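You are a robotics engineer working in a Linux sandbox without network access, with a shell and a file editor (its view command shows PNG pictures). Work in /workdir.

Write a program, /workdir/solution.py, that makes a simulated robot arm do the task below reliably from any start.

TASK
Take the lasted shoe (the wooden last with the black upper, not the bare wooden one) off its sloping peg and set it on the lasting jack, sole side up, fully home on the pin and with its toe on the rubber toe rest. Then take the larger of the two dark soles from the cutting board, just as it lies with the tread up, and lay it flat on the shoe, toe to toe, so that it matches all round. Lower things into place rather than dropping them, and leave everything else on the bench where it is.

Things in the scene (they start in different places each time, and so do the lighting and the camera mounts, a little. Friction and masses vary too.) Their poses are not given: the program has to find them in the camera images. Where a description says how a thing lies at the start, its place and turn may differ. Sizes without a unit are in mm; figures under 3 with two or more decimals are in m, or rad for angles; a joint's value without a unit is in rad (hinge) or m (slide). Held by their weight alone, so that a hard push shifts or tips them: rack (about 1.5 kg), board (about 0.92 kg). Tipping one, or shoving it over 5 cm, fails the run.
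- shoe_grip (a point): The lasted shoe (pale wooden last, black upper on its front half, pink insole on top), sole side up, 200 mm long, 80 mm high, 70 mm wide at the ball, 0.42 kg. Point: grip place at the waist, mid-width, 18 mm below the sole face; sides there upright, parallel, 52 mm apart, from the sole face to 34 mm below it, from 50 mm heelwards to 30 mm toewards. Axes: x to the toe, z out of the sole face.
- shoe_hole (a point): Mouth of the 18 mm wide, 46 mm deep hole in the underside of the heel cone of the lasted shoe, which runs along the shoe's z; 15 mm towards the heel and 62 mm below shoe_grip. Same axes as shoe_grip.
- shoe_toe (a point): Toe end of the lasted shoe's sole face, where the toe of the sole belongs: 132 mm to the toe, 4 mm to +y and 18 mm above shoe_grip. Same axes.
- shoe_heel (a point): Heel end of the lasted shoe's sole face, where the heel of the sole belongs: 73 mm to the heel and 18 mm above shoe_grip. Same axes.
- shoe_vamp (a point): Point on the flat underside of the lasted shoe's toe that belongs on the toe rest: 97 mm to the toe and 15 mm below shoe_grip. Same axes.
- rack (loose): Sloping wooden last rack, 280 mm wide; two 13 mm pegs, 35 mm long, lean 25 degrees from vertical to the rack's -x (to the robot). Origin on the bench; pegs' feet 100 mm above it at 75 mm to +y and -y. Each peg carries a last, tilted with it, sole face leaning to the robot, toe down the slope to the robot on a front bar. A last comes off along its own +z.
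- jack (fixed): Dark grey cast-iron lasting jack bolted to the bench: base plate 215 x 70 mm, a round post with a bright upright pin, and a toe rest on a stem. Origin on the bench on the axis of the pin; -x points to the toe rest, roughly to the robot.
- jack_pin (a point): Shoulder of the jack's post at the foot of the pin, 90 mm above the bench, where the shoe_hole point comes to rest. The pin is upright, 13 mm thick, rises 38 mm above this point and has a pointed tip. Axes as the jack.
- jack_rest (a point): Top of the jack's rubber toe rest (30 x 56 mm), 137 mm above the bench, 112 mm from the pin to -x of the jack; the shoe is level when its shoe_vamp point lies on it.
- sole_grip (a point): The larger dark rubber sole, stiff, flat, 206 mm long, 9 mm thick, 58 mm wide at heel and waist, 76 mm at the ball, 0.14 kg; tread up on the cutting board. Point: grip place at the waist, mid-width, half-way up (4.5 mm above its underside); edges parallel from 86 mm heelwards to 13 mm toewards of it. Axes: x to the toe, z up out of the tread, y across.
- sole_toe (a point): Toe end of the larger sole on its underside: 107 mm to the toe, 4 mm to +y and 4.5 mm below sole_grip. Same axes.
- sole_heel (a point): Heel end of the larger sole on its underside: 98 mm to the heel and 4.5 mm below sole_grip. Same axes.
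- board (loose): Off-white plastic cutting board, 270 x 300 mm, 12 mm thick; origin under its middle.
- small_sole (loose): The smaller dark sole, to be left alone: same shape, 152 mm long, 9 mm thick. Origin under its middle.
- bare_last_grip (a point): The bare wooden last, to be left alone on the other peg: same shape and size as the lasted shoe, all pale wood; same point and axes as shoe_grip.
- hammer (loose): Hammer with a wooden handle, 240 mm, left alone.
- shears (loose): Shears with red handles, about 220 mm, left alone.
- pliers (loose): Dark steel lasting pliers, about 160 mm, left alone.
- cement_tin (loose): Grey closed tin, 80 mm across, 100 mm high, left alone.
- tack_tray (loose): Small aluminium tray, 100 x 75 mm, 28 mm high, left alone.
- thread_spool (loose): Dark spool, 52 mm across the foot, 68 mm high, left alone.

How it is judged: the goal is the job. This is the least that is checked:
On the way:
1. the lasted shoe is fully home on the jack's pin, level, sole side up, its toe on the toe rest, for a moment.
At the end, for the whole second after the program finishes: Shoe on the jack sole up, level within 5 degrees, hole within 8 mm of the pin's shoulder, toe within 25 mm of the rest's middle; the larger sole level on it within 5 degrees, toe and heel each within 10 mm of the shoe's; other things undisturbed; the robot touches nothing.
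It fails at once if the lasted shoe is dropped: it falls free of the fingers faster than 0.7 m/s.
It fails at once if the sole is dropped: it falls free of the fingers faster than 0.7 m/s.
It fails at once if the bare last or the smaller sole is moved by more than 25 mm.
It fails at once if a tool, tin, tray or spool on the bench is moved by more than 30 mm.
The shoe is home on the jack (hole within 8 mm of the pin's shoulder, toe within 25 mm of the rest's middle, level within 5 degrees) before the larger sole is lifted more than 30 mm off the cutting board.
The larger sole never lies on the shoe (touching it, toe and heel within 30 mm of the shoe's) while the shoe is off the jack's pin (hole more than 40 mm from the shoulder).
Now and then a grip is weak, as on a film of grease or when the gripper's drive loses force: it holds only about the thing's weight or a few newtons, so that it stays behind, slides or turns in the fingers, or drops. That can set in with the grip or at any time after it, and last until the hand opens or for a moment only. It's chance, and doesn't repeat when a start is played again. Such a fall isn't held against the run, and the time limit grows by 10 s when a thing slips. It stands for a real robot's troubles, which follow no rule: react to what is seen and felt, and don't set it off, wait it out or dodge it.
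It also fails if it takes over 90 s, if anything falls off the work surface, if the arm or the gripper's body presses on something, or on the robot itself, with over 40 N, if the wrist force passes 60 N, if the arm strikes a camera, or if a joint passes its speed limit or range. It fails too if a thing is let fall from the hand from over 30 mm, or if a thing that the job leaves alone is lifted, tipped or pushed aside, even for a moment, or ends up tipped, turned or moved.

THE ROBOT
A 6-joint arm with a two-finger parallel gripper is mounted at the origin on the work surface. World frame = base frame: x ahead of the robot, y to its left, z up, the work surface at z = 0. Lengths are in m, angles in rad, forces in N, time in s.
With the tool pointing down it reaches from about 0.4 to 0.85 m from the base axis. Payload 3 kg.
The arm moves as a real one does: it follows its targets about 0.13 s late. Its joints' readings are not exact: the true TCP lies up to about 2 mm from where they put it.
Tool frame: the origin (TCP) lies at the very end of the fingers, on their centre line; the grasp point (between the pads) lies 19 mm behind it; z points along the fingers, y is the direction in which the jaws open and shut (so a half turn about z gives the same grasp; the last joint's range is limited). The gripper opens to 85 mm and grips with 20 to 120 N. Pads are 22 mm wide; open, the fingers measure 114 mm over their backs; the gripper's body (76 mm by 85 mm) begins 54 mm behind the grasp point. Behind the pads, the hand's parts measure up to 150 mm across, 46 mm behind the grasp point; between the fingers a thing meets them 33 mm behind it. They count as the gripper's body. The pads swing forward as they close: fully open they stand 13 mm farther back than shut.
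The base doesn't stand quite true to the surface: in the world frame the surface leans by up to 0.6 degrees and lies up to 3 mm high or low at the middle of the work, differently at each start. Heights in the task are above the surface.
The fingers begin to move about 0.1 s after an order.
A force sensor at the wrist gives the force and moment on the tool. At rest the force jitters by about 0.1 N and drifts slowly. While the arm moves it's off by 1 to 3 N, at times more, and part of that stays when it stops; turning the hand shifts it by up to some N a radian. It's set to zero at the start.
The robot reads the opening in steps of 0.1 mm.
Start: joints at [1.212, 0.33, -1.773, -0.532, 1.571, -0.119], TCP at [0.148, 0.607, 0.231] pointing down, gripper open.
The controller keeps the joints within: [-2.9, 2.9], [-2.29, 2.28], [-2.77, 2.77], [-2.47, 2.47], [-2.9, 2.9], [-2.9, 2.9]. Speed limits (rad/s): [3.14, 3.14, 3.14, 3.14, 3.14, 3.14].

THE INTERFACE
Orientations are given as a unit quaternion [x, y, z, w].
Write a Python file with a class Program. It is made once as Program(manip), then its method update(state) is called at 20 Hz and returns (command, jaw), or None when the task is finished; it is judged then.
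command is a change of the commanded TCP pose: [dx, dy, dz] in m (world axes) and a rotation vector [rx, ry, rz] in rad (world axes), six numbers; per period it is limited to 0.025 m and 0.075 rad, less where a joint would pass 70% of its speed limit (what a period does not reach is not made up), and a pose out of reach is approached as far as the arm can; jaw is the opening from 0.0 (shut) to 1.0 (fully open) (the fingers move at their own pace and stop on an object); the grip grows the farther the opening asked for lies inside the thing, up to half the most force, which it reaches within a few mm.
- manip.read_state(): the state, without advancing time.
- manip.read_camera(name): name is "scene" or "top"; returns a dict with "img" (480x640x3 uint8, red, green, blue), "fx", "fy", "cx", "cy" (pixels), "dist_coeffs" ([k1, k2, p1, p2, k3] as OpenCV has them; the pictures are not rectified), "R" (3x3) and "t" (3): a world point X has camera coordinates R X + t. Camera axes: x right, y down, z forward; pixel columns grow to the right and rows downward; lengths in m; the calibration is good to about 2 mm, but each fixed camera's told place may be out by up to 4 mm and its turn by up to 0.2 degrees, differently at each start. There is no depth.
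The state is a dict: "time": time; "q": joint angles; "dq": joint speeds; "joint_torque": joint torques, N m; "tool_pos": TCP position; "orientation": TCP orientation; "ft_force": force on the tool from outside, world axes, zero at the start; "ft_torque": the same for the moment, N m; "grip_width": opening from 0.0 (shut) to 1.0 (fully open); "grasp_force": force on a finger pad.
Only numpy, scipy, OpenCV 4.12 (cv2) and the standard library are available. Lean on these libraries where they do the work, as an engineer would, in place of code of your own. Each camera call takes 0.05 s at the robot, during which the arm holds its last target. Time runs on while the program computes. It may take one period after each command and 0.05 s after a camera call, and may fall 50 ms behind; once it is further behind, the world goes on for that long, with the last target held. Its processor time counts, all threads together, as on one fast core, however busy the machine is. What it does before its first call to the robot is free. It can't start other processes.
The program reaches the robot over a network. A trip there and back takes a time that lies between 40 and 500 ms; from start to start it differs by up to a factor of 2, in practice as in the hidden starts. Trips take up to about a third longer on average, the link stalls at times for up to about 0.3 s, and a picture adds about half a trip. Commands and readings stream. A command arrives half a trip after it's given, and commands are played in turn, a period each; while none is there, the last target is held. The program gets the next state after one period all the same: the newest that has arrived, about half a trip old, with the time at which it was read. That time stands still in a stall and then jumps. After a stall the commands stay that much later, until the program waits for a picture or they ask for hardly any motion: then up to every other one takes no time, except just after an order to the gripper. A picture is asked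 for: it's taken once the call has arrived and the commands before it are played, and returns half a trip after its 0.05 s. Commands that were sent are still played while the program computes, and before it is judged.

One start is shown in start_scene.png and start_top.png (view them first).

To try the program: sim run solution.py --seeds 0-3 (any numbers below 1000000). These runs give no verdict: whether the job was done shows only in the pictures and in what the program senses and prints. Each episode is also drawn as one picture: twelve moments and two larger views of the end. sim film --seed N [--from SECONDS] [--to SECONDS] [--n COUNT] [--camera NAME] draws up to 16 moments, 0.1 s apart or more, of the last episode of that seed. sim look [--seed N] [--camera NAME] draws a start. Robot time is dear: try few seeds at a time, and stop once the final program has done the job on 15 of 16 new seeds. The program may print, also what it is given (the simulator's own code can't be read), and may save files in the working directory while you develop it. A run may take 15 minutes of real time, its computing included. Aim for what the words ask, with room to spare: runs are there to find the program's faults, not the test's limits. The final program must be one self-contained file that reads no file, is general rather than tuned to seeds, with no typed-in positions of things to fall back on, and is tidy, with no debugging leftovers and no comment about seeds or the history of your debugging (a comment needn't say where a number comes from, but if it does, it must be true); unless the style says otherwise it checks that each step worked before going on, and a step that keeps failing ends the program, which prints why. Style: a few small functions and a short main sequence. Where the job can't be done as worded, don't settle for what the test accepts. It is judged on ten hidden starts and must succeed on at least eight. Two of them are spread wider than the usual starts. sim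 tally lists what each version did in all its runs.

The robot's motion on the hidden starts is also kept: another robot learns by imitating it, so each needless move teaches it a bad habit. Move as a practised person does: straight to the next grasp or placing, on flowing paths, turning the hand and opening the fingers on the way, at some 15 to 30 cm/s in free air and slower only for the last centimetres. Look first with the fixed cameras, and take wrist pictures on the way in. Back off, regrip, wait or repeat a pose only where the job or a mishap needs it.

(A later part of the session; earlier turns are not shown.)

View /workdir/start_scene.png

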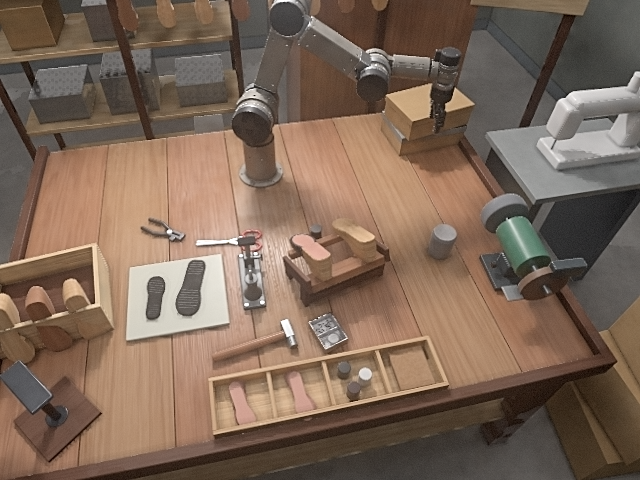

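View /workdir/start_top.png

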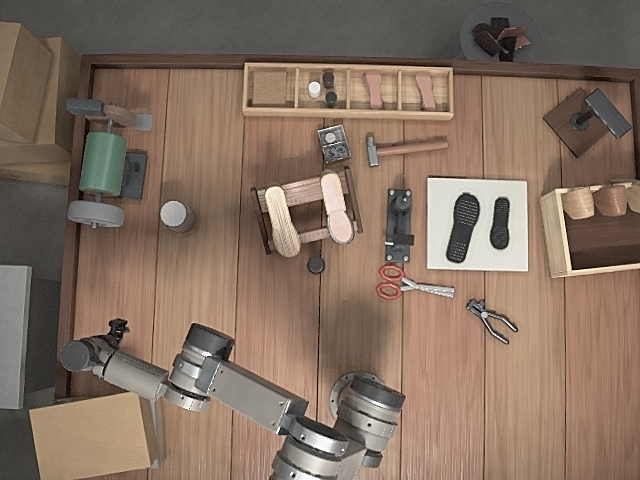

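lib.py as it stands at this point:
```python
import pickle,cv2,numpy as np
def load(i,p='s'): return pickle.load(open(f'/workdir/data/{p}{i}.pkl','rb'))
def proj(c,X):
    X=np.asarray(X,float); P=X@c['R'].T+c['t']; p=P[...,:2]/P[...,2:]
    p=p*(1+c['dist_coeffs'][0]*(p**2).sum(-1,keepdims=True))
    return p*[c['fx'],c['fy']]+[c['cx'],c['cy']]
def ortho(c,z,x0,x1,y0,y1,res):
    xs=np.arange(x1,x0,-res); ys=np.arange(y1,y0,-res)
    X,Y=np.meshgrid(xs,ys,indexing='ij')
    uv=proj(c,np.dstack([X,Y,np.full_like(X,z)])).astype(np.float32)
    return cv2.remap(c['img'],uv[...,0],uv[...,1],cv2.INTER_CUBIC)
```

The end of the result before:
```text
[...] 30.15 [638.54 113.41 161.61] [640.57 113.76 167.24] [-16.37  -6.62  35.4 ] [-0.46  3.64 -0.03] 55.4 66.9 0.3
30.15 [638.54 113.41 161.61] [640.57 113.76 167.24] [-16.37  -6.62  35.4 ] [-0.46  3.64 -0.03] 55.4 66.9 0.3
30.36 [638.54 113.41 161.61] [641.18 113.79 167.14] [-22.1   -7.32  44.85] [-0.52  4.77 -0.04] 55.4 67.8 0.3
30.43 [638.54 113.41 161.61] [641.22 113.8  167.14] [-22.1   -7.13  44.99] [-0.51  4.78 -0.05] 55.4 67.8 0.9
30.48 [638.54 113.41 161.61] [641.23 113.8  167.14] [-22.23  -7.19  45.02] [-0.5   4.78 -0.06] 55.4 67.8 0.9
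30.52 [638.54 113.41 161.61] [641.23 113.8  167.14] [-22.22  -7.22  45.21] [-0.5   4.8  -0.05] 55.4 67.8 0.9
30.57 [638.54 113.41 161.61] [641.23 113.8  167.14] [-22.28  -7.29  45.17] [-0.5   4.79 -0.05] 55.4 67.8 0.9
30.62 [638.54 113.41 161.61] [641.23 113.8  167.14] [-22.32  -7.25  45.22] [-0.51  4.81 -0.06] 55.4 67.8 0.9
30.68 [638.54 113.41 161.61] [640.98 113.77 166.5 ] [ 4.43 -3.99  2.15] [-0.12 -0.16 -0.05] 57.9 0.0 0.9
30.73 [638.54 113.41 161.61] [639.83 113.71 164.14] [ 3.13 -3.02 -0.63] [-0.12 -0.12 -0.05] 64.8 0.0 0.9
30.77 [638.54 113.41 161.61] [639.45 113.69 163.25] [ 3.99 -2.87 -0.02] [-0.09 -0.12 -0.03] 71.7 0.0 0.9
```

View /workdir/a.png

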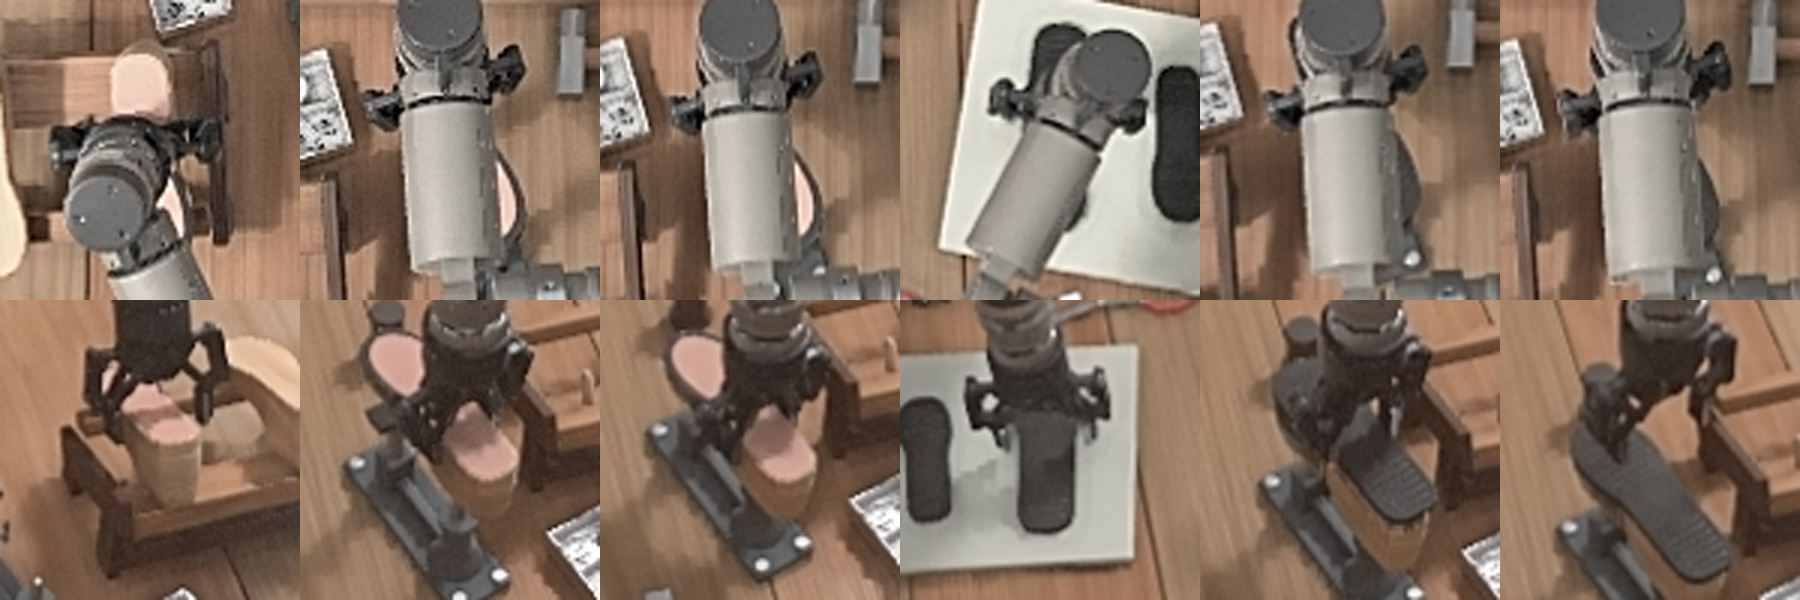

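```bash
cd /workdir; python3 -c "
import pickle,numpy as np
P=pickle.load(open('coarse.pk','rb'));w=lambda a:(a+np.pi)%(2*np.pi)-np.pi
q6=lambda x,y,yaw:w(np.arctan2(y,x)-np.arcsin(.074/np.hypot(x,y))+np.pi-yaw)
for i,(a,b,s) in P.items():
  A=q6(*s[1:]);B=q6(b[1]-.04,b[2],b[3]+np.pi);print(i,np.round([A,B,w(A+np.pi),w(B+np.pi)],2))
from lib import *
from scipy.spatial.transform import Rotation as R
for s,r in load(0,'r')['log'][::60]:
  y=(R.from_quat(s['orientation'])*R.from_matrix(np.diag([-1.,1,-1]))).as_euler('ZYX')[0]; print(np.round([s['q'][5],q6(*s['tool_pos'][:2],y)],3))
"; sim tally
```

```text
0 [-0.37 -0.2   2.77  2.94]
1 [-0.55 -0.16  2.59  2.98]
2 [-0.51 -0.19  2.63  2.95]
3 [-0.68 -0.69  2.46  2.45]
4 [-0.66 -0.66  2.48  2.48]
5 [-0.85 -0.56  2.29  2.58]
6 [-0.7  -0.48  2.44  2.66]
7 [ 2.83 -0.34 -0.32  2.8 ]
8 [ 2.79 -0.43 -0.35  2.72]
9 [ 2.58 -0.22 -0.56  2.93]
10 [-0.47 -0.27  2.67  2.87]
11 [ 2.13 -0.2  -1.01  2.94]
12 [ 2.08 -0.42 -1.06  2.72]
13 [ 2.31 -0.48 -0.84  2.67]
14 [-1.08 -0.05  2.07  3.09]
15 [-0.64 -0.33  2.5   2.81]
16 [-0.74 -0.7   2.4   2.44]
17 [ 2.41 -0.69 -0.73  2.46]
18 [-1.14 -0.36  2.    2.79]
19 [-0.44  0.05  2.7  -3.09]
[-0.119 -0.119]
[0.352 0.327]
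[0.314 0.288]
[-0.245 -0.244]
[-0.246 -0.246]
[-0.274 -0.274]
[-0.367 -0.366]
[-0.367 -0.364]
[-0.254 -0.254]
[-0.254 -0.254]
version 1, probe.py: 20 runs, on seeds 0-19; peak wrist force 0 N, highest fall 0 mm, largest shift of a thing to be left alone 0 mm
version 2, dev.py: 1 runs, on seeds 0; peak wrist force 52 N, highest fall 0 mm, largest shift of a thing to be left alone 7 mm
The program as it stands hasn't run.
```

```bash
cd /workdir; python3 -c "
from lib import *
P=load(0,'r')['pics']
o=[]
for cam,sl in (('top',np.s_[130:300,150:520]),('scene',np.s_[190:360,130:500])):
  I=[c['img'][sl].astype(int) for n,k,c,s in P if n==cam]
  o.append(np.hstack([cv2.resize(np.uint8(np.clip(128+2*(I[k]-I[0]),0,255)),None,fx=2.5,fy=2.5) for k in (2,6)]))
cv2.imwrite('a.png',np.vstack(o))"
```

View /workdir/a.png

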